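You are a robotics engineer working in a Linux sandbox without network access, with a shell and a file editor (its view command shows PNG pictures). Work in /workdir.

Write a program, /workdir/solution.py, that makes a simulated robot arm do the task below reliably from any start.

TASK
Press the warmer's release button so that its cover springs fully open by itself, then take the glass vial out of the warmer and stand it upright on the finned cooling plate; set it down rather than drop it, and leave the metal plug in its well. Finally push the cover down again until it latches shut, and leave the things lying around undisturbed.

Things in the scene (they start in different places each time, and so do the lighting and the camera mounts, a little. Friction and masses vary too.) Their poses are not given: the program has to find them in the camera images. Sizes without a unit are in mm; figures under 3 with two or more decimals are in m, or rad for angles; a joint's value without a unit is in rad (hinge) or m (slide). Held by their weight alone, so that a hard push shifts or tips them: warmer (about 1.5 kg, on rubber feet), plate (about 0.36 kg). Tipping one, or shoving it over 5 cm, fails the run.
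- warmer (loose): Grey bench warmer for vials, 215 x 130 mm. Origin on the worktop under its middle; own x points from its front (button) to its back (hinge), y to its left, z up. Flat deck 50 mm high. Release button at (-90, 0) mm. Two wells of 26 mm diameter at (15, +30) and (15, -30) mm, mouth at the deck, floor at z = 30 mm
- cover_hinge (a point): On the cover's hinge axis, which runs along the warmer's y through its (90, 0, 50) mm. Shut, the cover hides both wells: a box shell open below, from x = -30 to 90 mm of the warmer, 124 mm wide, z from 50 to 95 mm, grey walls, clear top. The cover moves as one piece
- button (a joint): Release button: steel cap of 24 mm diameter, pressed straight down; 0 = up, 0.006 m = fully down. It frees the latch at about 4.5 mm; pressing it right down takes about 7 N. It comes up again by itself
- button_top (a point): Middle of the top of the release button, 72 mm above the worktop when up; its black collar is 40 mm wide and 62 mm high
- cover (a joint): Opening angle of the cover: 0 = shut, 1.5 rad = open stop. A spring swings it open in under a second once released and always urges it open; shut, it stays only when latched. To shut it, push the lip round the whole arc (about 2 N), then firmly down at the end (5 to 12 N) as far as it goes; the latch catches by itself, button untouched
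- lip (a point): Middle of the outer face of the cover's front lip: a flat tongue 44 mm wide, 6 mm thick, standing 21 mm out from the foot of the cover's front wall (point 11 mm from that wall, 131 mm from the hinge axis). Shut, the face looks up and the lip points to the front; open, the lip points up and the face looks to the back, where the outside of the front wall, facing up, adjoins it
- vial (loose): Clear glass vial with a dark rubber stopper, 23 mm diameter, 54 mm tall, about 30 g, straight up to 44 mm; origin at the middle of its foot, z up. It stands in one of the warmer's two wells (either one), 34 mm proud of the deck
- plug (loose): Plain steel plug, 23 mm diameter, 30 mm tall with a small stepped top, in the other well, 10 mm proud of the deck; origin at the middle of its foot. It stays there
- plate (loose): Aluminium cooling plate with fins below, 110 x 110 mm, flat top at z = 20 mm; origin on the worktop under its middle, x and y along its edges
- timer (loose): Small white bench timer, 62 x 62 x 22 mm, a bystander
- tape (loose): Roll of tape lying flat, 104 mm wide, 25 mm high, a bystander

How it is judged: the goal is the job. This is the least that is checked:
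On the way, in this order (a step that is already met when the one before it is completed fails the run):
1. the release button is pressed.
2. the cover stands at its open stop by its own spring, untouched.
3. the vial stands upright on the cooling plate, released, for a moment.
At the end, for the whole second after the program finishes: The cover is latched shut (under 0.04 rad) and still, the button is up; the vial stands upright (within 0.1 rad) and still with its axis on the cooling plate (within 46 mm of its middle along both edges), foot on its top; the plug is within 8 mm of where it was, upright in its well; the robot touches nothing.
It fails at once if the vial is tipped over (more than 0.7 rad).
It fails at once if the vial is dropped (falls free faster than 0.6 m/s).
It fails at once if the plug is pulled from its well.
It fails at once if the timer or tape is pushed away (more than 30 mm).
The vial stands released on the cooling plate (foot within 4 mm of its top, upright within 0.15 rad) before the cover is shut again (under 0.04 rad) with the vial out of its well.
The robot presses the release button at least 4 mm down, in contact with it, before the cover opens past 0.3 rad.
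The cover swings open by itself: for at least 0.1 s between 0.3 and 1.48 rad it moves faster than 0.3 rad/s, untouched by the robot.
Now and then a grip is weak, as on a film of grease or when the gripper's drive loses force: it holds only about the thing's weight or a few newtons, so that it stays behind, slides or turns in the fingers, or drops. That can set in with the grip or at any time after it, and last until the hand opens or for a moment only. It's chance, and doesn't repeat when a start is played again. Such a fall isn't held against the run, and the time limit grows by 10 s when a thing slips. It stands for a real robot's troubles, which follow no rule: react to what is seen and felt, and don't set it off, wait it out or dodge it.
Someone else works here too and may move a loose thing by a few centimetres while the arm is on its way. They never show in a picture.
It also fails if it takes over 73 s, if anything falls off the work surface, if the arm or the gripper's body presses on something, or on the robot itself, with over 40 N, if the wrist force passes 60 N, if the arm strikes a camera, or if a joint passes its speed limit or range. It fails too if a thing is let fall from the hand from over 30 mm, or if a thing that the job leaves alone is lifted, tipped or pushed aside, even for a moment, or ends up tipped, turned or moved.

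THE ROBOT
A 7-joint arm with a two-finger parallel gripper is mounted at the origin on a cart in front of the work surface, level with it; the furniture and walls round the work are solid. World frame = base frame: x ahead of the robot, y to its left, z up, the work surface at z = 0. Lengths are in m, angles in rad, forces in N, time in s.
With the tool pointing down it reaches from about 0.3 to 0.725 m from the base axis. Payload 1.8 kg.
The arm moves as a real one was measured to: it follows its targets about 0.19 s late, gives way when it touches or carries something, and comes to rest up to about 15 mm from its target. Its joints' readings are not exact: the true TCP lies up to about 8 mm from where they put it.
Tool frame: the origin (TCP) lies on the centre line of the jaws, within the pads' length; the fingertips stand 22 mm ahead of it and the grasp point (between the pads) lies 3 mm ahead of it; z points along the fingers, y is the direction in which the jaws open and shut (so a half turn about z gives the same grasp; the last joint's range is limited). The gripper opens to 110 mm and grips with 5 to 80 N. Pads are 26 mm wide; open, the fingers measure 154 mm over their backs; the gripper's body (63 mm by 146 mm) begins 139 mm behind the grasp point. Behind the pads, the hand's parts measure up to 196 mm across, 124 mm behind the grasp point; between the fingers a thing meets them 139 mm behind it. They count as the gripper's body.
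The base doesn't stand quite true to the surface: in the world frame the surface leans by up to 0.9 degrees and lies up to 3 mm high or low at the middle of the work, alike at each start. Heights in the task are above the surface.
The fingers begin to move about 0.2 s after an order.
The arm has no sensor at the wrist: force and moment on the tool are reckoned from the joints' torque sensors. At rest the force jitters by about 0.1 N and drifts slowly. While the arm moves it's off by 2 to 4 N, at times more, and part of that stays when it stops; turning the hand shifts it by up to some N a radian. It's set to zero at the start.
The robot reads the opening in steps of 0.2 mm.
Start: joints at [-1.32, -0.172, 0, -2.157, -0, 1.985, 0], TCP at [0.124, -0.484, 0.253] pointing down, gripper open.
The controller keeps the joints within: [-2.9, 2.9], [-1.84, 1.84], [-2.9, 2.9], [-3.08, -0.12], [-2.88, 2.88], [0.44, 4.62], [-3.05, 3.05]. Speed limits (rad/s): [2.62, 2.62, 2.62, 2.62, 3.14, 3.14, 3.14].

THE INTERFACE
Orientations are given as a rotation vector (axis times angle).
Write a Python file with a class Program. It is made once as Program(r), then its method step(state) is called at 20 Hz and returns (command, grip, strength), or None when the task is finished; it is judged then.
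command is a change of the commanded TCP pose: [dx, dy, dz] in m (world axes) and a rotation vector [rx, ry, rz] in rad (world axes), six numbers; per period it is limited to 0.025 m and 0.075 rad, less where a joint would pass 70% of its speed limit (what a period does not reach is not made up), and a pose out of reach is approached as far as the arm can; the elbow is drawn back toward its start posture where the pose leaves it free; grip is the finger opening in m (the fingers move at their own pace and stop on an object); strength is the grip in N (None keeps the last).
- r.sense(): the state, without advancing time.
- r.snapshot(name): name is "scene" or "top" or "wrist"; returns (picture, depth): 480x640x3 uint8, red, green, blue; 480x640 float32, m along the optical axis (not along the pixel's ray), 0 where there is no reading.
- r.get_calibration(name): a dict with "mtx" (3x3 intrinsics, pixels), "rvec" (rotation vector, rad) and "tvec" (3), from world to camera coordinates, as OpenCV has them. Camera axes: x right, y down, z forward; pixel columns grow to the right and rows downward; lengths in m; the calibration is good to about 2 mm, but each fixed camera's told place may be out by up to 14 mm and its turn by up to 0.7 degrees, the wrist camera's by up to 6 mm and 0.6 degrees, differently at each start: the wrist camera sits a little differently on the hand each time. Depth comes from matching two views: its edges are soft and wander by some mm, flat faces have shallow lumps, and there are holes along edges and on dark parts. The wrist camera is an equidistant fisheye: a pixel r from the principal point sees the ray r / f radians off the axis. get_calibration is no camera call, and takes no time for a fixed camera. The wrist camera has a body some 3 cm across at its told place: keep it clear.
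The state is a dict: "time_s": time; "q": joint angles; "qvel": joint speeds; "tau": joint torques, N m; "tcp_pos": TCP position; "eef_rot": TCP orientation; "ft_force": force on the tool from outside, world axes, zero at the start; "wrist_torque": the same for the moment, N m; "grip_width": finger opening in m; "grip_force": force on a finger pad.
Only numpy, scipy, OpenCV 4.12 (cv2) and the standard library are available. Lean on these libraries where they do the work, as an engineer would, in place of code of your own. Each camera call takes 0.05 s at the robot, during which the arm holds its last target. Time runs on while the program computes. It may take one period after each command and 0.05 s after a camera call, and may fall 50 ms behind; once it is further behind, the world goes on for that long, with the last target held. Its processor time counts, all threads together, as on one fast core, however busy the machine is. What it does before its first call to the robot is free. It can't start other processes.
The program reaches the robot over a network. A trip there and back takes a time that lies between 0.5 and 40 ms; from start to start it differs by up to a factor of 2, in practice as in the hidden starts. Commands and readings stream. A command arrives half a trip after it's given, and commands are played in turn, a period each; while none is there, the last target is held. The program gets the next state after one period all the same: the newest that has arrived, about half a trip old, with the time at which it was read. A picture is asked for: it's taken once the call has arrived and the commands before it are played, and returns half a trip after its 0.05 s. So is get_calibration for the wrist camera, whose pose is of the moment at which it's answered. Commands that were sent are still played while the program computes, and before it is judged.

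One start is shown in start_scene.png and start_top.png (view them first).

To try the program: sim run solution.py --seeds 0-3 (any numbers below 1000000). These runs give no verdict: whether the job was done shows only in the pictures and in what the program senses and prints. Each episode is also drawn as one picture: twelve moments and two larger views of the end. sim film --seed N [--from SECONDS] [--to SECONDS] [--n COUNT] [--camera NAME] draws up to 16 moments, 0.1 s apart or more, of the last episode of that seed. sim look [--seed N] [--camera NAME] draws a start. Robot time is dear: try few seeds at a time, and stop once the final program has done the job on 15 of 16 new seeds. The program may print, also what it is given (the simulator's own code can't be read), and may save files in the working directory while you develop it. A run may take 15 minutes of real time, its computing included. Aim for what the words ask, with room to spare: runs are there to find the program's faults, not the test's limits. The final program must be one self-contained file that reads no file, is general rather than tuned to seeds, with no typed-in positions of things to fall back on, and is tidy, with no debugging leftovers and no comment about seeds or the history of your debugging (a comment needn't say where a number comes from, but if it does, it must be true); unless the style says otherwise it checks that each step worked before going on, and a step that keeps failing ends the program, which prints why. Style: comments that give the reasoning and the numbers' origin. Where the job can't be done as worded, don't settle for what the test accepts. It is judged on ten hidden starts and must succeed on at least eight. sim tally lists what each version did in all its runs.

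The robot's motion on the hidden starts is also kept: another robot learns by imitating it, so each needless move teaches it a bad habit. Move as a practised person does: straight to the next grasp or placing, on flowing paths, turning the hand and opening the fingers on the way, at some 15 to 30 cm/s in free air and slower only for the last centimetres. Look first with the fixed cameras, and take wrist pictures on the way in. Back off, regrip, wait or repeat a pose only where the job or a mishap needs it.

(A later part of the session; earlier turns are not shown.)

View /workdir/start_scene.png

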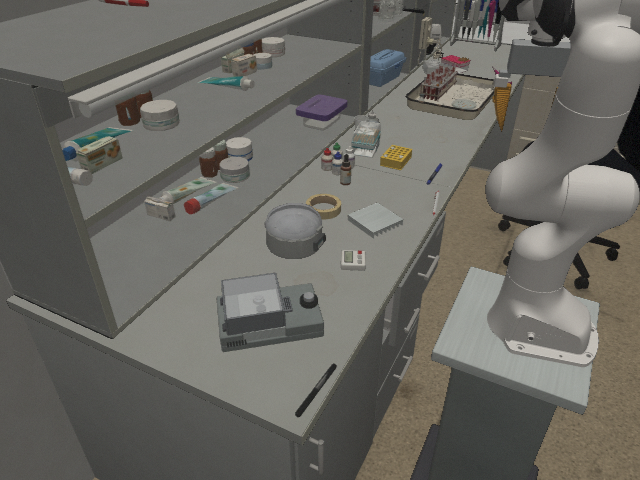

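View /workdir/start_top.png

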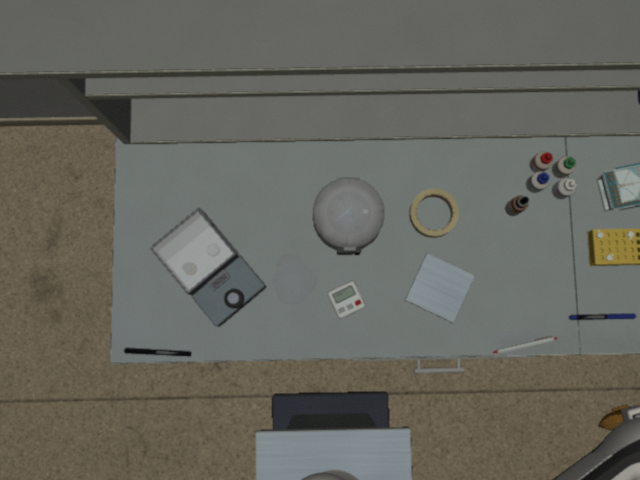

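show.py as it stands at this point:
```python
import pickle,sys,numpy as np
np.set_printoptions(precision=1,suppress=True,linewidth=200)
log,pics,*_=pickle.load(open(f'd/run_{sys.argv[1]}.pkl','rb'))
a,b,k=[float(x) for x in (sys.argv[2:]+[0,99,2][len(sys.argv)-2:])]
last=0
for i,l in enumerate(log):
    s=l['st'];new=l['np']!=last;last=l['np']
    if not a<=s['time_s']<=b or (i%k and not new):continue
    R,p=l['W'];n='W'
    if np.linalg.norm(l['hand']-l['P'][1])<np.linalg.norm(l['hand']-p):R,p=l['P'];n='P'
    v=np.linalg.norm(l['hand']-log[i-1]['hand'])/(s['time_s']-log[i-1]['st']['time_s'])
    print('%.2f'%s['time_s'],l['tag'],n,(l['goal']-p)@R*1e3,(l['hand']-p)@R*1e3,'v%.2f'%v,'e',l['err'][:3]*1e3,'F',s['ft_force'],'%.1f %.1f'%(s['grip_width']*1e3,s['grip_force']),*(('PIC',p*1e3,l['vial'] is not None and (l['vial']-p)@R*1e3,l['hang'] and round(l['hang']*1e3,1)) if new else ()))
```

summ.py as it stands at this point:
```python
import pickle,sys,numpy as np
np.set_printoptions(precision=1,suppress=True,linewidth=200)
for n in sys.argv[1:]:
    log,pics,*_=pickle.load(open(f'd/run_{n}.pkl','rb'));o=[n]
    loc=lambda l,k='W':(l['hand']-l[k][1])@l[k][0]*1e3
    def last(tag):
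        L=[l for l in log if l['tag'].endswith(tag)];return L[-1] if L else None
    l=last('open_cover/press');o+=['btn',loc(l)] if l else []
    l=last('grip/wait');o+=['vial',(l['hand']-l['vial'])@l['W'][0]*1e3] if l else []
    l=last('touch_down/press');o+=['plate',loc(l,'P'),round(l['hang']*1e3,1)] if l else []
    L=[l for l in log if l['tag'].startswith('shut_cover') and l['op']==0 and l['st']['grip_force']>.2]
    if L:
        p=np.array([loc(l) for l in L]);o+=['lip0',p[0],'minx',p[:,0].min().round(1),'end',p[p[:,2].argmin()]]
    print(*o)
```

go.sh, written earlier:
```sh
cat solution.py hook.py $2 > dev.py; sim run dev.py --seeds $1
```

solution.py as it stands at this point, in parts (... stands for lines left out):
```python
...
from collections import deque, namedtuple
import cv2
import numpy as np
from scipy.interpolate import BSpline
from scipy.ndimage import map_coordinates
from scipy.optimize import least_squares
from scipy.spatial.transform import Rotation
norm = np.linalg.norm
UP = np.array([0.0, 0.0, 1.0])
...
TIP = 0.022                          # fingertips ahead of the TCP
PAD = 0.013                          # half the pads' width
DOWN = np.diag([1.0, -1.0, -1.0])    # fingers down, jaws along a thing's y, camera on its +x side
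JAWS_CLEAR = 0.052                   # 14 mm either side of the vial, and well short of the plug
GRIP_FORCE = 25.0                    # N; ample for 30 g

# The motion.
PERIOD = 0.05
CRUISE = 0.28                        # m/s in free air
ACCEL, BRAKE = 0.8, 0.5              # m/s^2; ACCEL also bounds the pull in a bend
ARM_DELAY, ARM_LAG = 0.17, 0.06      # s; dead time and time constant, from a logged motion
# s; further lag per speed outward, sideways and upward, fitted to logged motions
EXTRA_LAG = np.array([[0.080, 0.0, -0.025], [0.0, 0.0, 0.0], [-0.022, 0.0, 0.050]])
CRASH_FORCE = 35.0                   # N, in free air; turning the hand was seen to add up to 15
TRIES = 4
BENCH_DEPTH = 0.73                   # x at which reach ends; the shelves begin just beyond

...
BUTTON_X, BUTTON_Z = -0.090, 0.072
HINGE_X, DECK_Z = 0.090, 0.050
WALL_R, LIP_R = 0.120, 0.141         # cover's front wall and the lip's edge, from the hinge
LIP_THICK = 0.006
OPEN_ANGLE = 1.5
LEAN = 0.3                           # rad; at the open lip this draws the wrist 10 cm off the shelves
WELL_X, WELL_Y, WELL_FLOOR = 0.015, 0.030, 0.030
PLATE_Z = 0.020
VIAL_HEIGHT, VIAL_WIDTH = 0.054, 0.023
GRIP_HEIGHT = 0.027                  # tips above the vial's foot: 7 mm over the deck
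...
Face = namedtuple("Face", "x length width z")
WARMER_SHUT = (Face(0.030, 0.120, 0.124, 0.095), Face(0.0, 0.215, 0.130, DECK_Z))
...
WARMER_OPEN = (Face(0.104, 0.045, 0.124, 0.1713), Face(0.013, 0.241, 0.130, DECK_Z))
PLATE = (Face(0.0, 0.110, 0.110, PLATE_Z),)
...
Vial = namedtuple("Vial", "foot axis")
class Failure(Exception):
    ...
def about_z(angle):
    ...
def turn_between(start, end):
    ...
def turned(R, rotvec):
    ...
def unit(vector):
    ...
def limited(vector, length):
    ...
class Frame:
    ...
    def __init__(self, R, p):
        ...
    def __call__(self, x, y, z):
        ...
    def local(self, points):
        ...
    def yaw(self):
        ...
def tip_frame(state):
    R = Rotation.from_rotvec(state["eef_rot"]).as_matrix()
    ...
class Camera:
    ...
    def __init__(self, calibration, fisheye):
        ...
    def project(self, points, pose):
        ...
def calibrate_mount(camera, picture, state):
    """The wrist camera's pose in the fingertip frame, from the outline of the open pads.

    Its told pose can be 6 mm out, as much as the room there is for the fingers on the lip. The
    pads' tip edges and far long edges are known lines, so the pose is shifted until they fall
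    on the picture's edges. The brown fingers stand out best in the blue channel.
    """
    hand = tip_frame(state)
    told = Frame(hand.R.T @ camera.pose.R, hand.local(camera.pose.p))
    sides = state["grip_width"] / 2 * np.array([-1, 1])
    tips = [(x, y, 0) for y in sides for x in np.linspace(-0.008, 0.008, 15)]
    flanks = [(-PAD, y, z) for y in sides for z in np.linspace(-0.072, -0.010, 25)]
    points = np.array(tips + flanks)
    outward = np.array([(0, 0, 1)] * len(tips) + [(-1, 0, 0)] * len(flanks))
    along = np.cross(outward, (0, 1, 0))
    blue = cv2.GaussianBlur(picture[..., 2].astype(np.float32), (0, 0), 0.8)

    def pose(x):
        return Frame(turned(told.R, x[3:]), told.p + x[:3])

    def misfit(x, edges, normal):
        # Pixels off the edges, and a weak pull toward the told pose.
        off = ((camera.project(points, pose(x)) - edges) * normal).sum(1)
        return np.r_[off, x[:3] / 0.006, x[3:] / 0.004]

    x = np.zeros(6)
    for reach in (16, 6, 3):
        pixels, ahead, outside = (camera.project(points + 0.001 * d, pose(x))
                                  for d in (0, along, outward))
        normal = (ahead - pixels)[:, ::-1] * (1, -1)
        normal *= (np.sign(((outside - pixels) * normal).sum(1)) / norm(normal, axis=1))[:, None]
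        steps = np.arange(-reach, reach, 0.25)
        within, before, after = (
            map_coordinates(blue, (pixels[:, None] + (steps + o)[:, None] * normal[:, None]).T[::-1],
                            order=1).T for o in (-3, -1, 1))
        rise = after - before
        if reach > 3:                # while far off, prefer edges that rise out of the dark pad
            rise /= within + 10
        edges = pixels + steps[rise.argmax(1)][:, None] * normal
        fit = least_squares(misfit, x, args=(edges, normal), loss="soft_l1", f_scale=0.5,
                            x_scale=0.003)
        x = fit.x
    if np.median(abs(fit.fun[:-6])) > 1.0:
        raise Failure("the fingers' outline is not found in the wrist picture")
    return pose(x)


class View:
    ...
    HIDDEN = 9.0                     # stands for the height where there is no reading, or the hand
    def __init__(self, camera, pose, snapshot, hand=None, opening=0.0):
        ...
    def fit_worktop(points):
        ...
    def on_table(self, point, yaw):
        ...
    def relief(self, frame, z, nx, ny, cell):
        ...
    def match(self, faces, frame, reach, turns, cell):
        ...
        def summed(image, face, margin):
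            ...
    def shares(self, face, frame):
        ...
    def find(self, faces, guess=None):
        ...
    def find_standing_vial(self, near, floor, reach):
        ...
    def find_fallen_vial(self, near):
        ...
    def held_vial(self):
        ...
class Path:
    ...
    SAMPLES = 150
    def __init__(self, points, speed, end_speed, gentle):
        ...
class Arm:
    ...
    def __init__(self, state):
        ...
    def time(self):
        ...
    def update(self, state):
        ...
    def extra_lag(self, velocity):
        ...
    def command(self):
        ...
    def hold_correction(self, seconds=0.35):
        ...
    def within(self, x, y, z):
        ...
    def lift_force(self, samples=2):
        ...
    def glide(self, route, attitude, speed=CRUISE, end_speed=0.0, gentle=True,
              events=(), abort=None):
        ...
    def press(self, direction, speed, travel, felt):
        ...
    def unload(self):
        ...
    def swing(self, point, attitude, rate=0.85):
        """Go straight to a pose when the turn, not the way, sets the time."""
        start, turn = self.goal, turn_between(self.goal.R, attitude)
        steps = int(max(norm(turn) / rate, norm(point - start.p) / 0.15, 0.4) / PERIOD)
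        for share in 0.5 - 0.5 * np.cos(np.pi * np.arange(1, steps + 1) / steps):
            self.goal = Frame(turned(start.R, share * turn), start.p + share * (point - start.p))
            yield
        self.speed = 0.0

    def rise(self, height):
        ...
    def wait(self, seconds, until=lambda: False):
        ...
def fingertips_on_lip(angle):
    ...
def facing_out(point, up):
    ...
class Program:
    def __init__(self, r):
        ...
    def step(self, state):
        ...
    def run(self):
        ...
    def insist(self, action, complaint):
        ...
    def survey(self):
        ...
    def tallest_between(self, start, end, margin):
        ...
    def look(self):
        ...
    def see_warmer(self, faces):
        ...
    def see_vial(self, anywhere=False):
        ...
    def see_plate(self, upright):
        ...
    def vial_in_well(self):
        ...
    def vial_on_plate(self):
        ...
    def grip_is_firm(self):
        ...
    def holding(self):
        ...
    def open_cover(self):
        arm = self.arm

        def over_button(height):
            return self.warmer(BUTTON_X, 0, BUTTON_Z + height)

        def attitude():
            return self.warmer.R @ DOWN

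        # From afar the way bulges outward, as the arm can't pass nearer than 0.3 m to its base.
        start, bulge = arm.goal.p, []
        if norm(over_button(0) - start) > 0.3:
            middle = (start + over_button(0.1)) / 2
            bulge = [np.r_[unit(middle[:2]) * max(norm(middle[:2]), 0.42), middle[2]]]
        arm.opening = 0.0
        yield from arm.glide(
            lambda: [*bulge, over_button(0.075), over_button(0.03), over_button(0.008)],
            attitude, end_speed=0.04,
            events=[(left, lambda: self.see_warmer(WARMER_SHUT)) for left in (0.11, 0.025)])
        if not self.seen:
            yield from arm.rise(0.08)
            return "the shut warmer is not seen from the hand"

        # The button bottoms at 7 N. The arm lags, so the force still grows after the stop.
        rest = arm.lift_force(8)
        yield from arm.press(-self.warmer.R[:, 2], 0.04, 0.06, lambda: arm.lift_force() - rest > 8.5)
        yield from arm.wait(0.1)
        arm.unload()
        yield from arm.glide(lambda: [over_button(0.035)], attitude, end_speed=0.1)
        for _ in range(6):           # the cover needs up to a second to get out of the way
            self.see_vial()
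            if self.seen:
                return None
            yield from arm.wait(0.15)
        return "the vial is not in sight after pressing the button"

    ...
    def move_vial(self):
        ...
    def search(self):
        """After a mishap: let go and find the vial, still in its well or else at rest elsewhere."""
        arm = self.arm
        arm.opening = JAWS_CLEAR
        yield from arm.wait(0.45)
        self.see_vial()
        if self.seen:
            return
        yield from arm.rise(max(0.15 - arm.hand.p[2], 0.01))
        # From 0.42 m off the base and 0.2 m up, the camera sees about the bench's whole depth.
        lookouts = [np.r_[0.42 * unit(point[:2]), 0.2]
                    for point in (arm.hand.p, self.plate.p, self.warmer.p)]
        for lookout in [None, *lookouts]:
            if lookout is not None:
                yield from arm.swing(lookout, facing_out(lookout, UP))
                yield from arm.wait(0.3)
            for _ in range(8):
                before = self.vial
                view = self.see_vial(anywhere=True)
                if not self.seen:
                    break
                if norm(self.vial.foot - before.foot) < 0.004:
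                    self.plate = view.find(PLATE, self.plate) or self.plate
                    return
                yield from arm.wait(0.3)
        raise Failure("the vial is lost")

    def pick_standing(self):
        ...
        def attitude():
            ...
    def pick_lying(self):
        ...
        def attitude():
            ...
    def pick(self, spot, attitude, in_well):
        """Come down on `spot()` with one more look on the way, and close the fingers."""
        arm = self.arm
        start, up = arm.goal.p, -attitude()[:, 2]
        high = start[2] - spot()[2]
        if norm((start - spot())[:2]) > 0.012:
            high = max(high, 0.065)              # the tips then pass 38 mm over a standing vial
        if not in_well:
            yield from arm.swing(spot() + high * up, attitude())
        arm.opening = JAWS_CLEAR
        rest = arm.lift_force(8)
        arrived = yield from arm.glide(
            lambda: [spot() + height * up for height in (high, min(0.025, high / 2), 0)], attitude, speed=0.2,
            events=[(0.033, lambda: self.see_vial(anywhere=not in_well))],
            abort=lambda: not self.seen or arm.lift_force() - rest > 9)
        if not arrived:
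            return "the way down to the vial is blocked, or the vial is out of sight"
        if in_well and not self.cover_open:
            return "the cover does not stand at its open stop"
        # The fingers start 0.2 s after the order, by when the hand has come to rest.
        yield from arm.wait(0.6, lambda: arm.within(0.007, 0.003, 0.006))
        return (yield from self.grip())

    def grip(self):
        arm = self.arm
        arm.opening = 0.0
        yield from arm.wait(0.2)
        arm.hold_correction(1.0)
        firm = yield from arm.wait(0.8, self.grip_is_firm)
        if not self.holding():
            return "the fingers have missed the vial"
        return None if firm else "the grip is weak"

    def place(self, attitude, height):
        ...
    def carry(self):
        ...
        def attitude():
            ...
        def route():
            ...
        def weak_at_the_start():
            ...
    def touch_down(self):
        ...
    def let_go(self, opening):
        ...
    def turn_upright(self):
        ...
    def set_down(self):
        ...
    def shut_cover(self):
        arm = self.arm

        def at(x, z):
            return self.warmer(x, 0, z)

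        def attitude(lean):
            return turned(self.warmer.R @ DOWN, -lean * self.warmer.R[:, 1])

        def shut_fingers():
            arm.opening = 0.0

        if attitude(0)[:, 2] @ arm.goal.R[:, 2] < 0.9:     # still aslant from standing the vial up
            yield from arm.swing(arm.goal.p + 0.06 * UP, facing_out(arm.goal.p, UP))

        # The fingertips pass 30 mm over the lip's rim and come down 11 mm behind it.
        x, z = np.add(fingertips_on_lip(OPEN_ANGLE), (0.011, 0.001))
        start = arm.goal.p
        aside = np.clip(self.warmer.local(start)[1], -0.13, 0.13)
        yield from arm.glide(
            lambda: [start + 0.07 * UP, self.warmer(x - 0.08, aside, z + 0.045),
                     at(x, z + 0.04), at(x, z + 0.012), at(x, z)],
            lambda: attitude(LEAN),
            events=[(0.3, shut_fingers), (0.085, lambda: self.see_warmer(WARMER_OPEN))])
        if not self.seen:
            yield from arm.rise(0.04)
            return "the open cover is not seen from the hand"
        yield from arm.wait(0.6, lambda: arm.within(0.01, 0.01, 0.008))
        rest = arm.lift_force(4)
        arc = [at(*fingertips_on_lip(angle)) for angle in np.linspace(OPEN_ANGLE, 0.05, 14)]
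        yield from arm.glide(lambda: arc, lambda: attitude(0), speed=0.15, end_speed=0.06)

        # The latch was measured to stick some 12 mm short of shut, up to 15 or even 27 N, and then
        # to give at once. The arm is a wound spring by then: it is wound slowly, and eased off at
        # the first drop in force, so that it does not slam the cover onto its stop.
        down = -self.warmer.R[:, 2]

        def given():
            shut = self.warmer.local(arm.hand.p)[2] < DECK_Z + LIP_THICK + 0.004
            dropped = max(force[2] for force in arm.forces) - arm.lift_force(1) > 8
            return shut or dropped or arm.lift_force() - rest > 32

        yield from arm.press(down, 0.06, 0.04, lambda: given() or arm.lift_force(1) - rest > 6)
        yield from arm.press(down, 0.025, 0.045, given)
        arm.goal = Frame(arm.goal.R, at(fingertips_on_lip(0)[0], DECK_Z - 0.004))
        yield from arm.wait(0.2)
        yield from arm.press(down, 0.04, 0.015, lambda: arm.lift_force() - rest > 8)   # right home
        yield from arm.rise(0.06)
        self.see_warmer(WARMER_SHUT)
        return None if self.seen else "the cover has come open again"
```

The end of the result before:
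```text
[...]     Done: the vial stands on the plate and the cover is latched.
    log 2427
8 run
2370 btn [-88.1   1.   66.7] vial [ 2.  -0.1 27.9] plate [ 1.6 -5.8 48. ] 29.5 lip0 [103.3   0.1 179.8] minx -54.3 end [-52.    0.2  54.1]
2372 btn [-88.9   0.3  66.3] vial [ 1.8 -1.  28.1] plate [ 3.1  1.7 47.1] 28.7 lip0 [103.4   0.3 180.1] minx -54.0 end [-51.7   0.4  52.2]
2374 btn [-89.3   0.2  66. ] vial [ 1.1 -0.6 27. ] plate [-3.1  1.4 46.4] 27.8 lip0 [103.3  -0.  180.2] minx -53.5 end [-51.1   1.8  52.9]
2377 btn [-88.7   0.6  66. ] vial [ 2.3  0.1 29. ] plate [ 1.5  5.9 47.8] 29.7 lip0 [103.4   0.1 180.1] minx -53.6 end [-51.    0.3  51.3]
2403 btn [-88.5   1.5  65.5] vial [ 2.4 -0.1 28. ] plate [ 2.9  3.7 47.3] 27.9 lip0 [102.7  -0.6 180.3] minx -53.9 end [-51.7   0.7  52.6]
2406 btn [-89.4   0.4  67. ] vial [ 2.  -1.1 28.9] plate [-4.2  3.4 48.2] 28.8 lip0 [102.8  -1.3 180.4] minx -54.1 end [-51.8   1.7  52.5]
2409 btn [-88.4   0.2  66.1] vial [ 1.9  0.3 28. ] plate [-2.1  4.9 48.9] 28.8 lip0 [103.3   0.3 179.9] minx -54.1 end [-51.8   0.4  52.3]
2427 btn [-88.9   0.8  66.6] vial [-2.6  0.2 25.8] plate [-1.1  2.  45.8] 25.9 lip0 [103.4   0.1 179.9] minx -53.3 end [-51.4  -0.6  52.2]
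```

```bash
cd /workdir; python3 show.py 2427 6.9 10.8 1 | cut -c1-190; python3 show.py 2406 16.5 20 2 | cut -c1-150; python3 - <<'E'
import pickle,numpy as np,cv2
img=np.full((900,1800,3),255,'u1')
for k,n in enumerate((2370,2406,2427)):
    log=pickle.load(open(f'd/run_{n}.pkl','rb'))[0];t=np.array([l['st']['time_s'] for l in log]);p=np.array([l['hand'] for l in log])
    v=np.linalg.norm(np.diff(p,axis=0),axis=1)/np.diff(t);y=290+300*k
    for g in(0,.15,.3):cv2.line(img,(0,int(y-g*700)),(1800,int(y-g*700)),(200,200,200))
    for w,c in((v,(255,0,0)),(p[1:,2],(0,0,255)),(np.array([l['st']['grip_width'] for l in log[1:]]),(0,150,0))):cv2.polylines(img,[np.c_[t[1:]*82,y-w*700].astype('i4')],0,c,2)
cv2.imwrite('m.png',img)
E
```

View /workdir/m.png

```text
6.90 move_vial/pick_standing/pick/grip/wait W [ 15.  -30.1  57.4] [ 17.6 -31.3  61.1] v0.02 e [-2.1  2.1 -0.5] F [2.6 6.1 1.3] 51.9 0.0
6.95 move_vial/pick_standing/pick/grip/wait W [ 15.  -30.1  57.4] [ 17.4 -31.2  60.4] v0.02 e [-2.   2.1 -0.1] F [3.  6.6 1.2] 51.9 0.0
7.00 move_vial/pick_standing/pick/grip/wait W [ 15.  -30.1  57.4] [ 17.2 -31.2  59.7] v0.01 e [-1.9  2.2  0. ] F [2.1 6.2 1.2] 51.9 0.0
7.05 move_vial/pick_standing/pick/grip/wait W [ 15.  -30.1  57.4] [ 17. -31.  59.] v0.01 e [-1.9  2.2  0. ] F [0.6 7.  0.5] 47.2 0.0
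7.10 move_vial/pick_standing/pick/grip/wait W [ 15.  -30.1  57.4] [ 16.8 -30.9  58.5] v0.01 e [-1.9  2.2  0. ] F [0.8 6.8 0.6] 32.0 0.0
7.15 move_vial/carry/glide W [ 15.  -30.1  59.4] [ 16.8 -30.9  58. ] v0.01 e [-1.9  2.2  0. ] F [-0.9  8.3  5.2] 20.1 25.0
7.20 move_vial/carry/glide W [ 15.  -30.1  63.4] [ 17.1 -31.1  58.1] v0.01 e [-1.9  2.2  0. ] F [0.8 8.4 3.3] 20.1 25.0
7.25 move_vial/carry/glide W [ 15.  -30.1  69.4] [ 17.2 -31.2  58.1] v0.00 e [-1.9  2.2  0. ] F [0.7 8.6 3.6] 20.1 25.0
7.30 move_vial/carry/glide W [ 15.  -30.1  77.4] [ 17.2 -31.2  58.1] v0.00 e [-1.9  2.2  0. ] F [1.  8.4 3.4] 20.1 25.0
7.35 move_vial/carry/wait W [ 15.  -30.1  57.4] [ 17.3 -31.3  58.3] v0.00 e [-1.9  2.2  0. ] F [1.4 8.2 0.4] 19.7 13.7
7.40 move_vial/carry/wait W [ 15.  -30.1  57.4] [ 17.5 -31.7  58.9] v0.01 e [-1.9  2.2  0. ] F [ 0.8  7.2 -0.9] 21.7 3.3
7.45 move_vial/carry/wait W [ 15.  -30.1  57.4] [ 18.1 -32.3  60.7] v0.04 e [-1.9  2.2  0. ] F [-1.3  5.8 -1.4] 21.9 2.5
7.50 move_vial/carry/wait W [ 15.  -30.1  57.4] [ 19.  -32.7  62.8] v0.05 e [-1.9  2.2  0. ] F [2.4 6.5 0.4] 21.9 2.4
7.55 move_vial/carry/wait W [ 15.  -30.1  57.4] [ 19.3 -32.3  63.2] v0.01 e [-1.9  2.2  0. ] F [ 2.8  5.2 -0.6] 18.3 24.9
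7.60 move_vial/carry/wait W [ 15.  -30.1  57.4] [ 18.6 -31.9  62.5] v0.02 e [-1.9  2.2  0. ] F [0.3 5.1 4.1] 18.3 25.0
7.65 move_vial/search/wait W [ 15.  -30.1  57.4] [ 18.5 -31.8  62.4] v0.00 e [-0.4  2.8 -0.3] F [0.1 5.9 4.4] 18.3 25.0
7.70 move_vial/search/wait W [ 15.  -30.1  57.4] [ 18.6 -31.8  62.4] v0.00 e [0.5 3.1 0.1] F [1.  6.3 4.8] 18.3 25.0
7.75 move_vial/search/wait W [ 15.  -30.1  57.4] [ 18.7 -31.8  62.4] v0.00 e [0.9 3.3 0.9] F [1.1 6.4 5.4] 18.3 25.0
7.80 move_vial/search/wait W [ 15.  -30.1  57.4] [ 18.6 -31.8  62.4] v0.00 e [1.2 3.4 1.6] F [0.7 6.8 5.3] 18.3 25.0
7.85 move_vial/search/wait W [ 15.  -30.1  57.4] [ 18.6 -31.8  62.4] v0.00 e [1.2 3.4 2.4] F [1.3 7.  5.7] 18.3 25.0
7.90 move_vial/search/wait W [ 15.  -30.1  57.4] [ 18.6 -31.9  62.3] v0.00 e [1.4 3.5 3. ] F [2.5 6.8 1.6] 23.1 0.1
7.95 move_vial/search/wait W [ 15.  -30.1  57.4] [ 17.5 -32.   61.6] v0.03 e [1.6 3.4 3.3] F [2.3 6.7 0.8] 38.0 0.0
8.00 move_vial/search/wait W [ 15.  -30.1  57.4] [ 15.7 -32.1  60.2] v0.04 e [1.7 3.2 3.3] F [2.9 6.1 0.5] 47.2 0.0
8.05 move_vial/search/wait W [ 15.  -30.1  57.4] [ 13.9 -32.3  58.8] v0.05 e [1.7 2.8 3.1] F [1.7 4.9 1.1] 50.3 0.0
8.10 move_vial/pick_standing/pick/glide W [ 14.8 -31.5  57.6] [ 12.3 -33.7  58.2] v0.04 e [1.5 2.2 2.8] F [ 1.5  6.2 -0.2] 51.3 0.0 PIC [504.6 233.6   2.9] [ 14.8 -31.5  30.6] 27.0
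8.22 move_vial/pick_standing/pick/grip/wait W [ 14.8 -31.5  57.7] [ 10.4 -34.4  56.4] v0.02 e [1.3 1.3 2.4] F [0.9 6.8 1.2] 51.9 0.0 PIC [504.6 233.6   2.8] [ 14.3 -31.7  30.5] 27.0
8.32 move_vial/pick_standing/pick/grip/wait W [ 14.8 -31.5  57.7] [ 10.2 -34.7  56. ] v0.00 e [1.2 0.5 2.1] F [1.1 6.7 1.5] 51.9 0.0
8.38 move_vial/pick_standing/pick/grip/wait W [ 14.8 -31.5  57.7] [ 10.3 -34.8  56. ] v0.00 e [ 1.  -0.3  2. ] F [1.2 6.2 1. ] 51.9 0.0
8.43 move_vial/pick_standing/pick/grip/wait W [ 14.8 -31.5  57.7] [ 10.4 -34.8  56. ] v0.00 e [ 0.9 -0.9  1.9] F [1.  6.1 1.6] 51.9 0.0
8.47 move_vial/pick_standing/pick/grip/wait W [ 14.8 -31.5  57.7] [ 10.6 -34.8  56. ] v0.00 e [ 0.9 -0.9  1.9] F [1.5 6.1 1.7] 51.9 0.0
8.53 move_vial/pick_standing/pick/grip/wait W [ 14.8 -31.5  57.7] [ 10.8 -34.8  56.1] v0.00 e [ 0.9 -0.9  1.9] F [1.7 5.8 0.7] 47.2 0.0
8.57 move_vial/pick_standing/pick/grip/wait W [ 14.8 -31.5  57.7] [ 11.  -34.7  56.1] v0.00 e [ 0.9 -0.9  1.9] F [1.2 6.4 0.4] 32.0 0.0
8.62 move_vial/carry/glide W [ 14.8 -31.5  59.7] [ 11.6 -33.1  56.2] v0.04 e [ 0.9 -0.9  1.9] F [0.9 6.4 1.3] 19.1 25.0
8.68 move_vial/carry/glide W [ 14.8 -31.5  63.7] [ 12.4 -32.   56.2] v0.03 e [ 0.9 -0.9  1.9] F [1.9 6.5 0.5] 19.1 25.0
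8.72 move_vial/carry/glide W [ 14.7 -31.5  69.7] [ 12.5 -31.7  56.2] v0.01 e [ 0.9 -0.9  1.9] F [1.4 6.4 1.4] 19.1 25.0
8.78 move_vial/carry/glide W [ 14.7 -31.5  77.7] [ 12.4 -31.9  56.2] v0.00 e [ 0.9 -0.9  1.9] F [0.9 5.7 1.7] 19.1 25.0
8.82 move_vial/carry/wait W [ 14.8 -31.5  57.7] [ 12.3 -32.3  56.3] v0.01 e [ 0.9 -0.9  1.9] F [0.9 6.9 0.9] 19.9 13.6
8.88 move_vial/carry/wait W [ 14.8 -31.5  57.7] [ 12.3 -32.7  56.7] v0.01 e [ 0.9 -0.9  1.9] F [ 0.8  7.  -1.8] 21.9 2.4
8.93 move_vial/carry/wait W [ 14.8 -31.5  57.7] [ 13.  -33.1  58.4] v0.04 e [ 0.9 -0.9  1.9] F [ 1.7  6.  -0.8] 22.3 1.5
8.97 move_vial/carry/wait W [ 14.8 -31.5  57.7] [ 13.8 -33.5  60.4] v0.04 e [ 0.9 -0.9  1.9] F [-0.8  6.5  1.3] 18.9 25.0
9.03 move_vial/carry/wait W [ 14.8 -31.5  57.7] [ 14.  -33.1  60.5] v0.01 e [ 0.9 -0.9  1.9] F [1.3 6.5 0. ] 18.7 24.9
9.07 move_vial/carry/wait W [ 14.8 -31.5  57.7] [ 13.8 -32.7  59.9] v0.02 e [ 0.9 -0.9  1.9] F [1.4 8.1 0.2] 18.7 24.9
9.12 move_vial/search/wait W [ 14.8 -31.5  57.7] [ 13.5 -32.6  59.2] v0.01 e [ 1.5 -0.9  0.8] F [0.9 8.5 4.7] 18.7 25.0
9.18 move_vial/search/wait W [ 14.8 -31.5  57.7] [ 13.6 -32.6  59.2] v0.00 e [ 1.7 -1.1  0.6] F [1.1 8.  3.4] 18.7 25.0
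9.22 move_vial/search/wait W [ 14.8 -31.5  57.7] [ 13.5 -32.6  59.2] v0.00 e [ 1.6 -1.3  0.9] F [1.3 7.6 3.1] 18.9 25.0
9.28 move_vial/search/wait W [ 14.8 -31.5  57.7] [ 13.5 -32.6  59.2] v0.00 e [ 1.5 -1.5  1.3] F [0.8 7.6 3.6] 18.9 25.0
9.32 move_vial/search/wait W [ 14.8 -31.5  57.7] [ 13.5 -32.6  59.2] v0.00 e [ 1.3 -1.7  1.7] F [0.9 7.6 3.6] 18.9 25.0
9.38 move_vial/search/wait W [ 14.8 -31.5  57.7] [ 13.5 -32.7  59.2] v0.00 e [ 1.1 -2.   2. ] F [ 1.6  7.7 -0.2] 23.7 0.0
9.43 move_vial/search/wait W [ 14.8 -31.5  57.7] [ 13.3 -32.8  58.9] v0.01 e [ 1.1 -2.2  2. ] F [ 2.3  8.2 -0.3] 38.4 0.0
9.47 move_vial/search/wait W [ 14.8 -31.5  57.7] [ 13.  -33.   58.4] v0.01 e [ 1.2 -2.4  1.9] F [2.1 7.6 0.3] 47.4 0.0
9.53 move_vial/search/wait W [ 14.8 -31.5  57.7] [ 12.6 -33.3  58. ] v0.01 e [ 1.2 -2.8  1.8] F [ 1.9  6.9 -0.2] 50.3 0.0
9.57 move_vial/pick_standing/pick/glide W [ 15.  -30.7  57.5] [ 12.3 -32.2  57.5] v0.01 e [ 1.2 -3.1  1.6] F [ 1.8  5.5 -0.6] 51.3 0.0 PIC [505.4 232.7   2.7] [ 15.  -30.7  30.5] 27.0
9.69 move_vial/pick_standing/pick/grip/wait W [ 15.3 -31.7  57.6] [ 12.2 -33.2  56.8] v0.01 e [ 1.  -3.6  1.4] F [ 2.5  6.1 -0.9] 51.9 0.0 PIC [504.6 233.6   2.6] [ 15.2 -31.8  30.5] 27.0
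9.81 move_vial/pick_standing/pick/grip/wait W [ 15.3 -31.7  57.6] [ 12.2 -32.8  56.5] v0.00 e [ 0.8 -4.   1.3] F [ 1.9  6.7 -0.6] 51.9 0.0
9.86 move_vial/pick_standing/pick/grip/wait W [ 15.3 -31.7  57.6] [ 12.2 -32.6  56.4] v0.00 e [ 0.6 -4.4  1.2] F [ 1.3  6.9 -0.2] 51.9 0.0
9.91 move_vial/pick_standing/pick/grip/wait W [ 15.3 -31.7  57.6] [ 12.3 -32.4  56.4] v0.00 e [ 0.3 -4.7  1.1] F [ 1.3  6.3 -0.9] 51.9 0.0
9.96 move_vial/pick_standing/pick/grip/wait W [ 15.3 -31.7  57.6] [ 12.3 -32.1  56.4] v0.01 e [ 0.3 -4.7  1.1] F [ 1.9  7.1 -0.6] 51.9 0.0
10.01 move_vial/pick_standing/pick/grip/wait W [ 15.3 -31.7  57.6] [ 12.4 -31.8  56.4] v0.01 e [ 0.3 -4.7  1.1] F [ 1.9  6.4 -0.5] 47.2 0.0
10.06 move_vial/pick_standing/pick/grip/wait W [ 15.3 -31.7  57.6] [ 12.5 -31.5  56.4] v0.01 e [ 0.3 -4.7  1.1] F [2.5 7.1 0.5] 32.0 0.0
10.11 move_vial/carry/glide W [ 15.3 -31.7  59.6] [ 12.6 -31.3  56.3] v0.00 e [ 0.3 -4.7  1.1] F [1.9 6.5 0.9] 19.1 25.1
10.16 move_vial/carry/glide W [ 15.3 -31.7  63.6] [ 12.6 -31.2  56.3] v0.00 e [ 0.3 -4.7  1.1] F [2.2 6.2 1.3] 19.1 25.0
10.21 move_vial/carry/glide W [ 15.3 -31.7  69.6] [ 12.6 -31.2  56.3] v0.00 e [ 0.3 -4.7  1.1] F [2.3 6.5 1.2] 19.1 25.0
10.26 move_vial/carry/glide W [ 15.3 -31.7  77.6] [ 12.7 -31.2  56.3] v0.00 e [ 0.3 -4.7  1.1] F [2.1 6.3 0.7] 19.1 25.0
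10.31 move_vial/carry/glide W [ 15.3 -31.7  87.6] [ 12.9 -31.2  56.5] v0.00 e [ 0.3 -4.7  1.1] F [ 1.4  6.4 -0. ] 19.1 25.0
10.36 move_vial/carry/glide W [ 15.3 -31.7  96.8] [ 13.6 -31.3  57.2] v0.02 e [ 0.3 -4.7  1.1] F [ 1.   6.8 -1.5] 19.1 25.0
10.41 move_vial/carry/glide W [ 14.4 -32.3 104.7] [ 14.2 -31.5  58.9] v0.04 e [ 0.3 -4.7  1.1] F [ 0.4  5.4 -2.1] 19.1 25.0
10.46 move_vial/carry/glide W [ 12.1 -33.7 110.9] [ 14.  -31.7  62.4] v0.07 e [ 0.3 -4.7  1.1] F [ 0.8  5.6 -3.1] 19.1 25.0
10.51 move_vial/carry/glide W [  8.6 -36.  115.9] [ 14.  -32.   68.3] v0.12 e [ 0.3 -4.7  1.1] F [ 0.8  5.3 -2.2] 19.1 25.0
10.56 move_vial/carry/glide W [  3.5 -39.1 119.8] [ 14.  -32.5  76.2] v0.16 e [ 0.3 -4.7  1.1] F [ 0.8  7.5 -1.6] 19.1 25.0
10.61 move_vial/carry/glide W [ -3.3 -43.5 122.4] [ 14.4 -33.2  85.4] v0.18 e [ 0.2 -5.1 -1.1] F [ 3.2  7.  -1.5] 19.1 25.0
10.66 move_vial/carry/glide W [-12.1 -49.1 123.6] [ 14.7 -34.3  94.9] v0.19 e [ 0.5 -5.2 -2.6] F [2.2 7.4 0.2] 19.1 25.0
10.71 move_vial/carry/glide W [-22.7 -55.8 123.6] [ 13.8 -35.9 103.7] v0.18 e [ 1.  -5.1 -3.3] F [0.8 6.1 0.3] 19.1 25.0
10.76 move_vial/carry/glide W [-34.5 -63.2 123.7] [ 11.5 -38.2 111.4] v0.17 e [ 1.6 -4.7 -3.3] F [ 2.1  8.9 -0.5] 19.1 25.0
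16.55 shut_cover/glide W [-29.1  -0.  117. ] [ -1.6  -4.4 144.4] v0.16 e [ 9.9  3.1 -3.7] F [-3.1 -6.1 -0.1] 0.4 0.8
16.65 shut_cover/glide W [-36.    0.  103.7] [-13.7  -3.8 133.2] v0.17 e [10.8  2.8 -4.2] F [-5.2 -4.5  0.7] 0.4 0.7
16.75 shut_cover/glide W [-41.1   0.   90.3] [-25.9  -3.1 122.3] v0.16 e [10.9  2.1 -4.5] F [-4.2 -3.4  2.7] 0.4 0.7
16.85 shut_cover/glide W [-44.   -0.   79.3] [-36.7  -1.9 111.8] v0.15 e [10.3  1.2 -4.1] F [-5.2 -7.5  1.3] 0.4 0.7
16.95 shut_cover/glide W [-45.5  -0.   70.5] [-45.1  -0.5 100.9] v0.13 e [ 9.3  0.4 -3. ] F [-4.4 -6.1  2.4] 0.4 0.7
17.05 shut_cover/glide W [-46.6   0.   63.7] [-50.1   0.6  90.2] v0.11 e [ 8.1 -0.3 -1.7] F [-4.8 -5.5  3. ] 0.4 0.8
17.15 shut_cover/press W [-46.7   0.   60.1] [-52.5   1.   80.1] v0.10 e [ 6.8 -1.1 -0.6] F [-3.4 -6.9  1.8] 0.4 0.9
17.25 shut_cover/press W [-46.7   0.   55.8] [-53.8   1.2  71.2] v0.08 e [ 6.8 -1.1 -0.6] F [-6.6 -6.6  9.5] 0.4 4.8
17.35 shut_cover/press W [-46.7   0.   53.3] [-53.9   1.2  68.4] v0.01 e [ 6.8 -1.1 -0.6] F [-7.8 -7.2  9.6] 0.4 4.8
17.45 shut_cover/press W [-46.7   0.   50.8] [-53.9   1.2  68.3] v0.00 e [ 6.8 -1.1 -0.6] F [-8.  -7.2  8.9] 0.4 4.3
17.55 shut_cover/press W [-46.7   0.   48.3] [-53.9   1.2  68.2] v0.00 e [ 6.8 -1.1 -0.6] F [-8.  -6.7  9.9] 0.4 4.6
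17.65 shut_cover/press W [-46.7   0.   45.8] [-53.8   1.2  67.9] v0.00 e [ 6.8 -1.1 -0.6] F [-9.4 -7.1 11.1] 0.4 5.5
17.75 shut_cover/press W [-46.7   0.   43.3] [-53.8   1.2  67.7] v0.00 e [ 6.8 -1.1 -0.6] F [-9.9 -6.9 13.2] 0.4 6.2
17.85 shut_cover/press W [-46.7  -0.   40.8] [-53.9   1.2  67.3] v0.01 e [ 6.8 -1.1 -0.6] F [-9.  -6.9 12.4] 0.4 5.1
17.95 shut_cover/press W [-46.7  -0.   38.3] [-54.    1.2  65.6] v0.02 e [ 6.8 -1.1 -0.6] F [-9.  -8.6 13.7] 0.4 6.7
18.05 shut_cover/press W [-46.7  -0.   35.8] [-54.    1.2  64.9] v0.00 e [ 6.8 -1.1 -0.6] F [-10.2  -8.9  16.6] 0.4 8.1
18.15 shut_cover/press W [-46.7  -0.   33.3] [-54.1   1.2  64.6] v0.01 e [ 6.8 -1.1 -0.6] F [-10.9  -9.1  16.4] 0.4 7.6
18.25 shut_cover/wait W [-47.   0.  46.] [-52.4   1.8  58.2] v0.10 e [ 6.8 -1.1 -0.6] F [-5.8 -7.   3.4] 0.4 1.4
18.35 shut_cover/wait W [-47.   0.  46.] [-51.8   1.7  52.5] v0.02 e [ 6.8 -1.1 -0.6] F [-12.5  -8.7  20.1] 0.4 11.1
18.45 shut_cover/rise/glide W [-46.8  -0.4  60.6] [-51.4   1.9  56.4] v0.03 e [ 6.8 -1.1 -0.6] F [-9.1 -8.3  6.3] 0.4 2.7
18.55 shut_cover/rise/glide W [-46.6  -0.7  74.6] [-51.3   1.8  56.7] v0.00 e [ 6.8 -1.1 -0.6] F [-7.2 -7.1  3.7] 0.4 2.5
18.65 shut_cover/rise/glide W [-46.4  -1.2  92.1] [-51.5   1.7  58.4] v0.02 e [ 6.8 -1.1 -0.6] F [-5.3 -5.7  0.4] 0.4 0.8
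18.75 shut_cover/rise/glide W [-46.3  -1.5 104.4] [-51.6   1.3  64.9] v0.08 e [ 6.8 -1.1 -0.6] F [-5.3 -5.2 -1.6] 0.4 0.0
18.85 shut_cover/rise/glide W [-46.2  -1.7 111.7] [-51.2   0.3  78.3] v0.15 e [ 5.6 -1.7 -1.4] F [-5.3 -4.4 -1.3] 0.4 0.0
18.95 shut_cover/rise/glide W [-46.1  -1.8 114.3] [-49.5  -1.1  94.4] v0.16 e [ 5.1 -2.  -2.9] F [-4.9 -5.8 -0.6] 0.4 0.0
19.05 shut_cover/rise/wait W [-46.1  -1.8 114.5] [-47.4  -2.1 107.4] v0.12 e [ 5.9 -1.8 -3.2] F [-5.4 -5.3  0.4] 0.4 0.0
19.15 shut_cover/rise/wait W [-46.1  -1.8 114.5] [-46.   -2.6 114.4] v0.05 e [ 6.6 -1.6 -2.8] F [-6.8 -5.8  1. ] 0.4 0.0
19.25 shut_cover/rise/wait W [-46.1  -1.8 114.5] [-46.   -2.7 115.6] v0.00 e [ 6.7 -1.8 -2.7] F [-5.2 -5.8 -0.9] 0.4 0.0
19.30  W [-45.9 -10.  113.8] [-46.4 -11.  114.7] v0.01 e [ 6.6 -2.  -2.7] F [-4.3 -4.8 -0.4] 0.4 0.0 PIC [502.7 309.7   4. ] [-392.6 -439.1   18.9] 28
```

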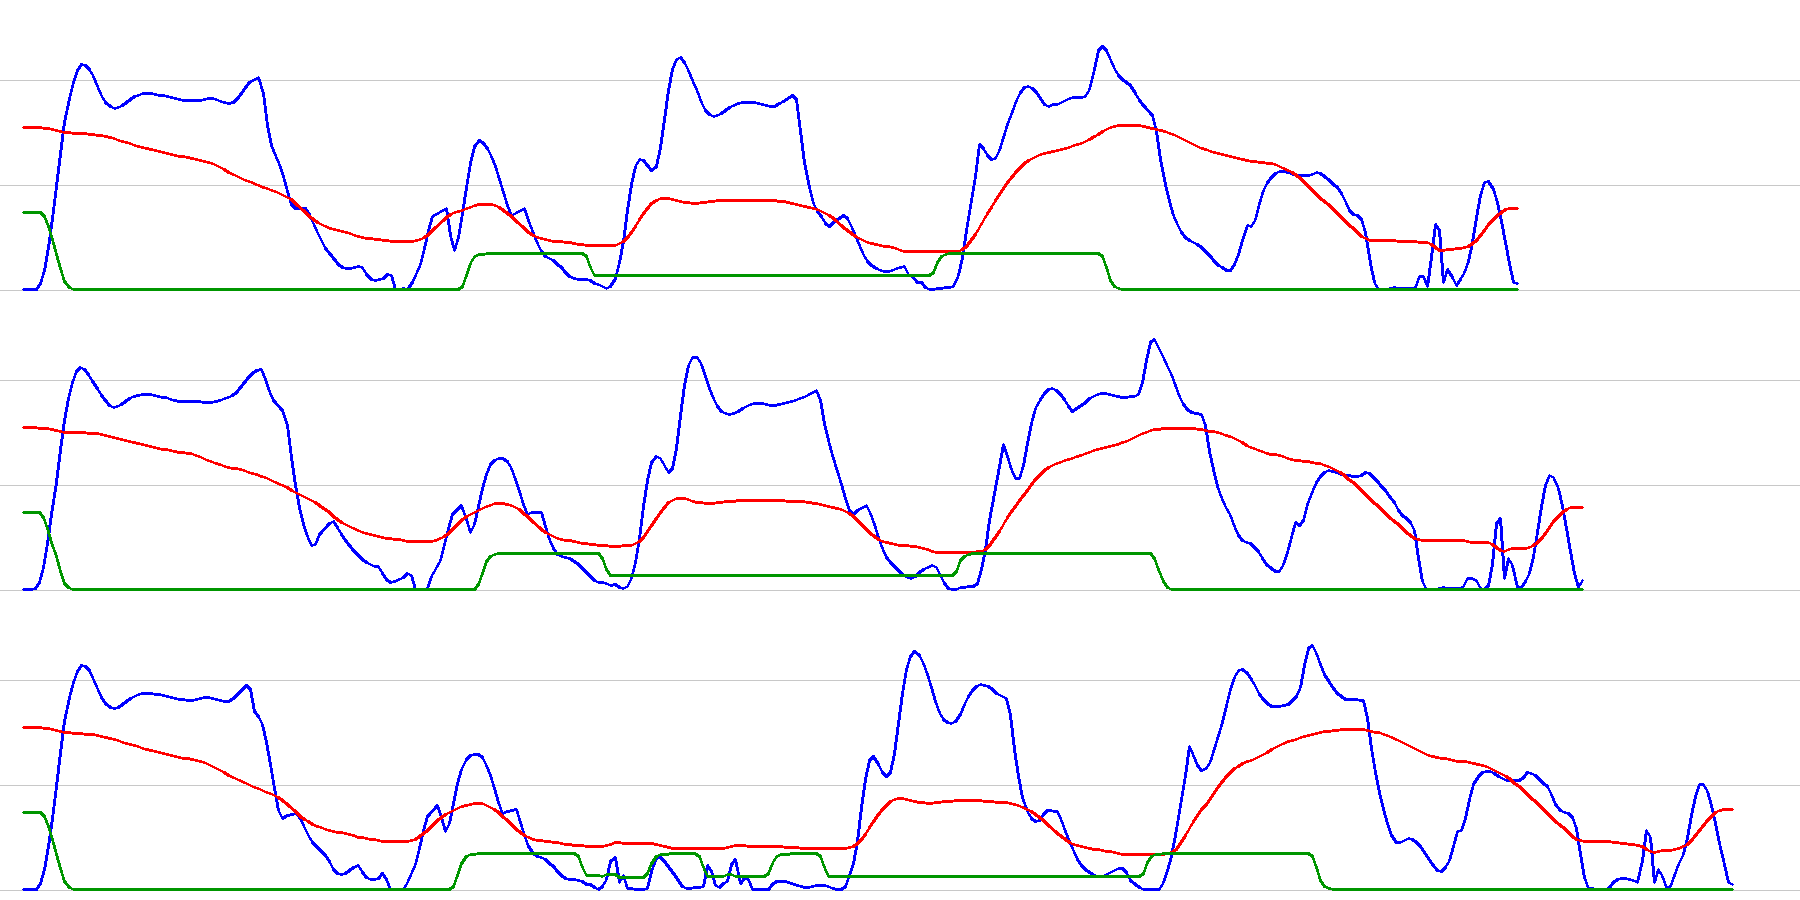

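```bash
cd /workdir; python3 - <<'E'
s=open('solution.py').read()
def rep(a,b):
    global s
    assert s.count(a)==1,a
    s=s.replace(a,b)
rep("CRUISE = 0.28 ","CRUISE = 0.26 ")
rep("TRIES = 4","TRIES = 5")
rep("dead time and time constant, from a logged motion","dead time and time constant, matched to logged motions")
rep("""        def shut_fingers():
            arm.opening = 0.0
""","""        def prepare():
            self.see_warmer(WARMER_OPEN)
            arm.opening = 0.0
""")
rep("""            lambda: attitude(LEAN),
            events=[(0.3, shut_fingers), (0.085, lambda: self.see_warmer(WARMER_OPEN))])
""","""            lambda: attitude(LEAN), events=[(0.095, prepare)], abort=lambda: not self.seen)
""")
rep("""        aside = np.clip(""","""        self.seen = True
        aside = np.clip(""")
rep("""        arm.opening = 0.0
        yield from arm.glide(
            lambda: [*bulge""","""        arm.opening, self.seen = 0.0, True
        yield from arm.glide(
            lambda: [*bulge""")
rep("""            attitude, end_speed=0.04,
""","""            attitude, end_speed=0.04, abort=lambda: not self.seen,
""")
rep("""        arm.opening = JAWS_CLEAR
        rest = arm.lift_force(8)
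""","""        arm.opening = JAWS_CLEAR
        rest = arm.lift_force()

        def last_look():
            self.see_vial(anywhere=not in_well)
            if not in_well:          # a fallen vial may have come to rest beside something
                arm.opening = VIAL_WIDTH + 0.014

""")
rep("""            events=[(0.033, lambda: self.see_vial(anywhere=not in_well))],
            abort""","""            events=[(0.033, last_look)], abort""")
rep("""lambda: arm.within(0.007, 0.003, 0.006))""","""lambda: arm.within(0.007, 0.003, 0.006) or arm.lift_force() - rest > 6)""")
rep("""        raise Failure("the fingers' outline is not found in the wrist picture")
""","""        print("The fingers' outline is unclear; the wrist camera's told pose is used.")
        return told
""")
rep('''"""Go straight to a pose when the turn, not the way, sets the time."""''','''"""Go straight to a pose, taking the time that the turn needs at `rate` rad/s."""''')
open('solution.py','w').write(s)
E
cat > stale.py <<'E'

_Q=Program
class Program(_Q):
    nl=0
    def shift(s,d):
        s.warmer=Frame(s.warmer.R@about_z(.08),s.warmer(*d,0))
    def see_warmer(s,f):
        super().see_warmer(f);s.nl+=1
        if s.nl==1:s.shift(D)
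    def move_vial(s):
        if s.seen:
            s.shift(D);s.vial=Vial(s.vial.foot+s.warmer.R@(D[0]*.7,D[1]*.7,0),s.vial.axis)
        return (yield from super().move_vial())
    def shut_cover(s):
        s.shift(D);return (yield from super().shut_cover())
D=(.022,-.022)
E
bash go.sh 11 stale.py > out.txt; sed -i 's/^D=.*/D=(-.025,.018)/' stale.py;  bash go.sh 12 stale.py >>out.txt; sed -i 's/^AT=.*/AT=20/' drop.py; bash go.sh 13 drop.py >>out.txt; grep -v 'drawn\|printed' out.txt; python3 summ.py $(awk '/ log /{print $2}' out.txt)
```

```text
seed 11: ran (21.38 s, 0.11 s of it while the program computed)
  peaks (forces smoothed over 0.04 s; joint_speed as a share of its limit): {'wrist_N': 17.44, 'joint_speed': 0.29}
    Done: the vial stands on the plate and the cover is latched.
    log 2553
1 run
seed 12: ran (21.4 s, 0.21 s of it while the program computed)
  peaks (forces smoothed over 0.04 s; joint_speed as a share of its limit): {'wrist_N': 15.69, 'joint_speed': 0.26}
    Done: the vial stands on the plate and the cover is latched.
    log 2575
1 run
seed 13: ran (40.8 s, 0.38 s of it while the program computed)
  peaks (forces smoothed over 0.04 s; joint_speed as a share of its limit): {'wrist_N': 16.57, 'joint_speed': 0.44}; upsets: ['plate was moved 32 mm at 1.6 s']
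    forced drop 20 8.5917
    At 9.2 s: the vial has slipped from the fingers.
    Done: the vial stands on the plate and the cover is latched.
    log 2597
1 run
2553 btn [-88.1  -2.7  66.6] vial [ 2.7 -0.3 23.6] plate [ 4.2 -5.4 42.4] 24.2 lip0 [105.3  -1.6 181.1] minx -53.0 end [-50.9   0.7  53.8]
2575 btn [-93.8   0.2  66.5] vial [-2.2  2.2 27.6] plate [ 0.8 -0.7 48.3] 27.8 lip0 [ 99.6  -0.5 181.5] minx -54.1 end [-52.2  -0.6  51.8]
2597 btn [-89.6   0.2  66.3] vial [-17.7  -8.8  -6.1] plate [ 5.7 -2.  33.3] 9.9 lip0 [103.7  -0.5 179.8] minx -54.1 end [-52.    0.   50.6]
```

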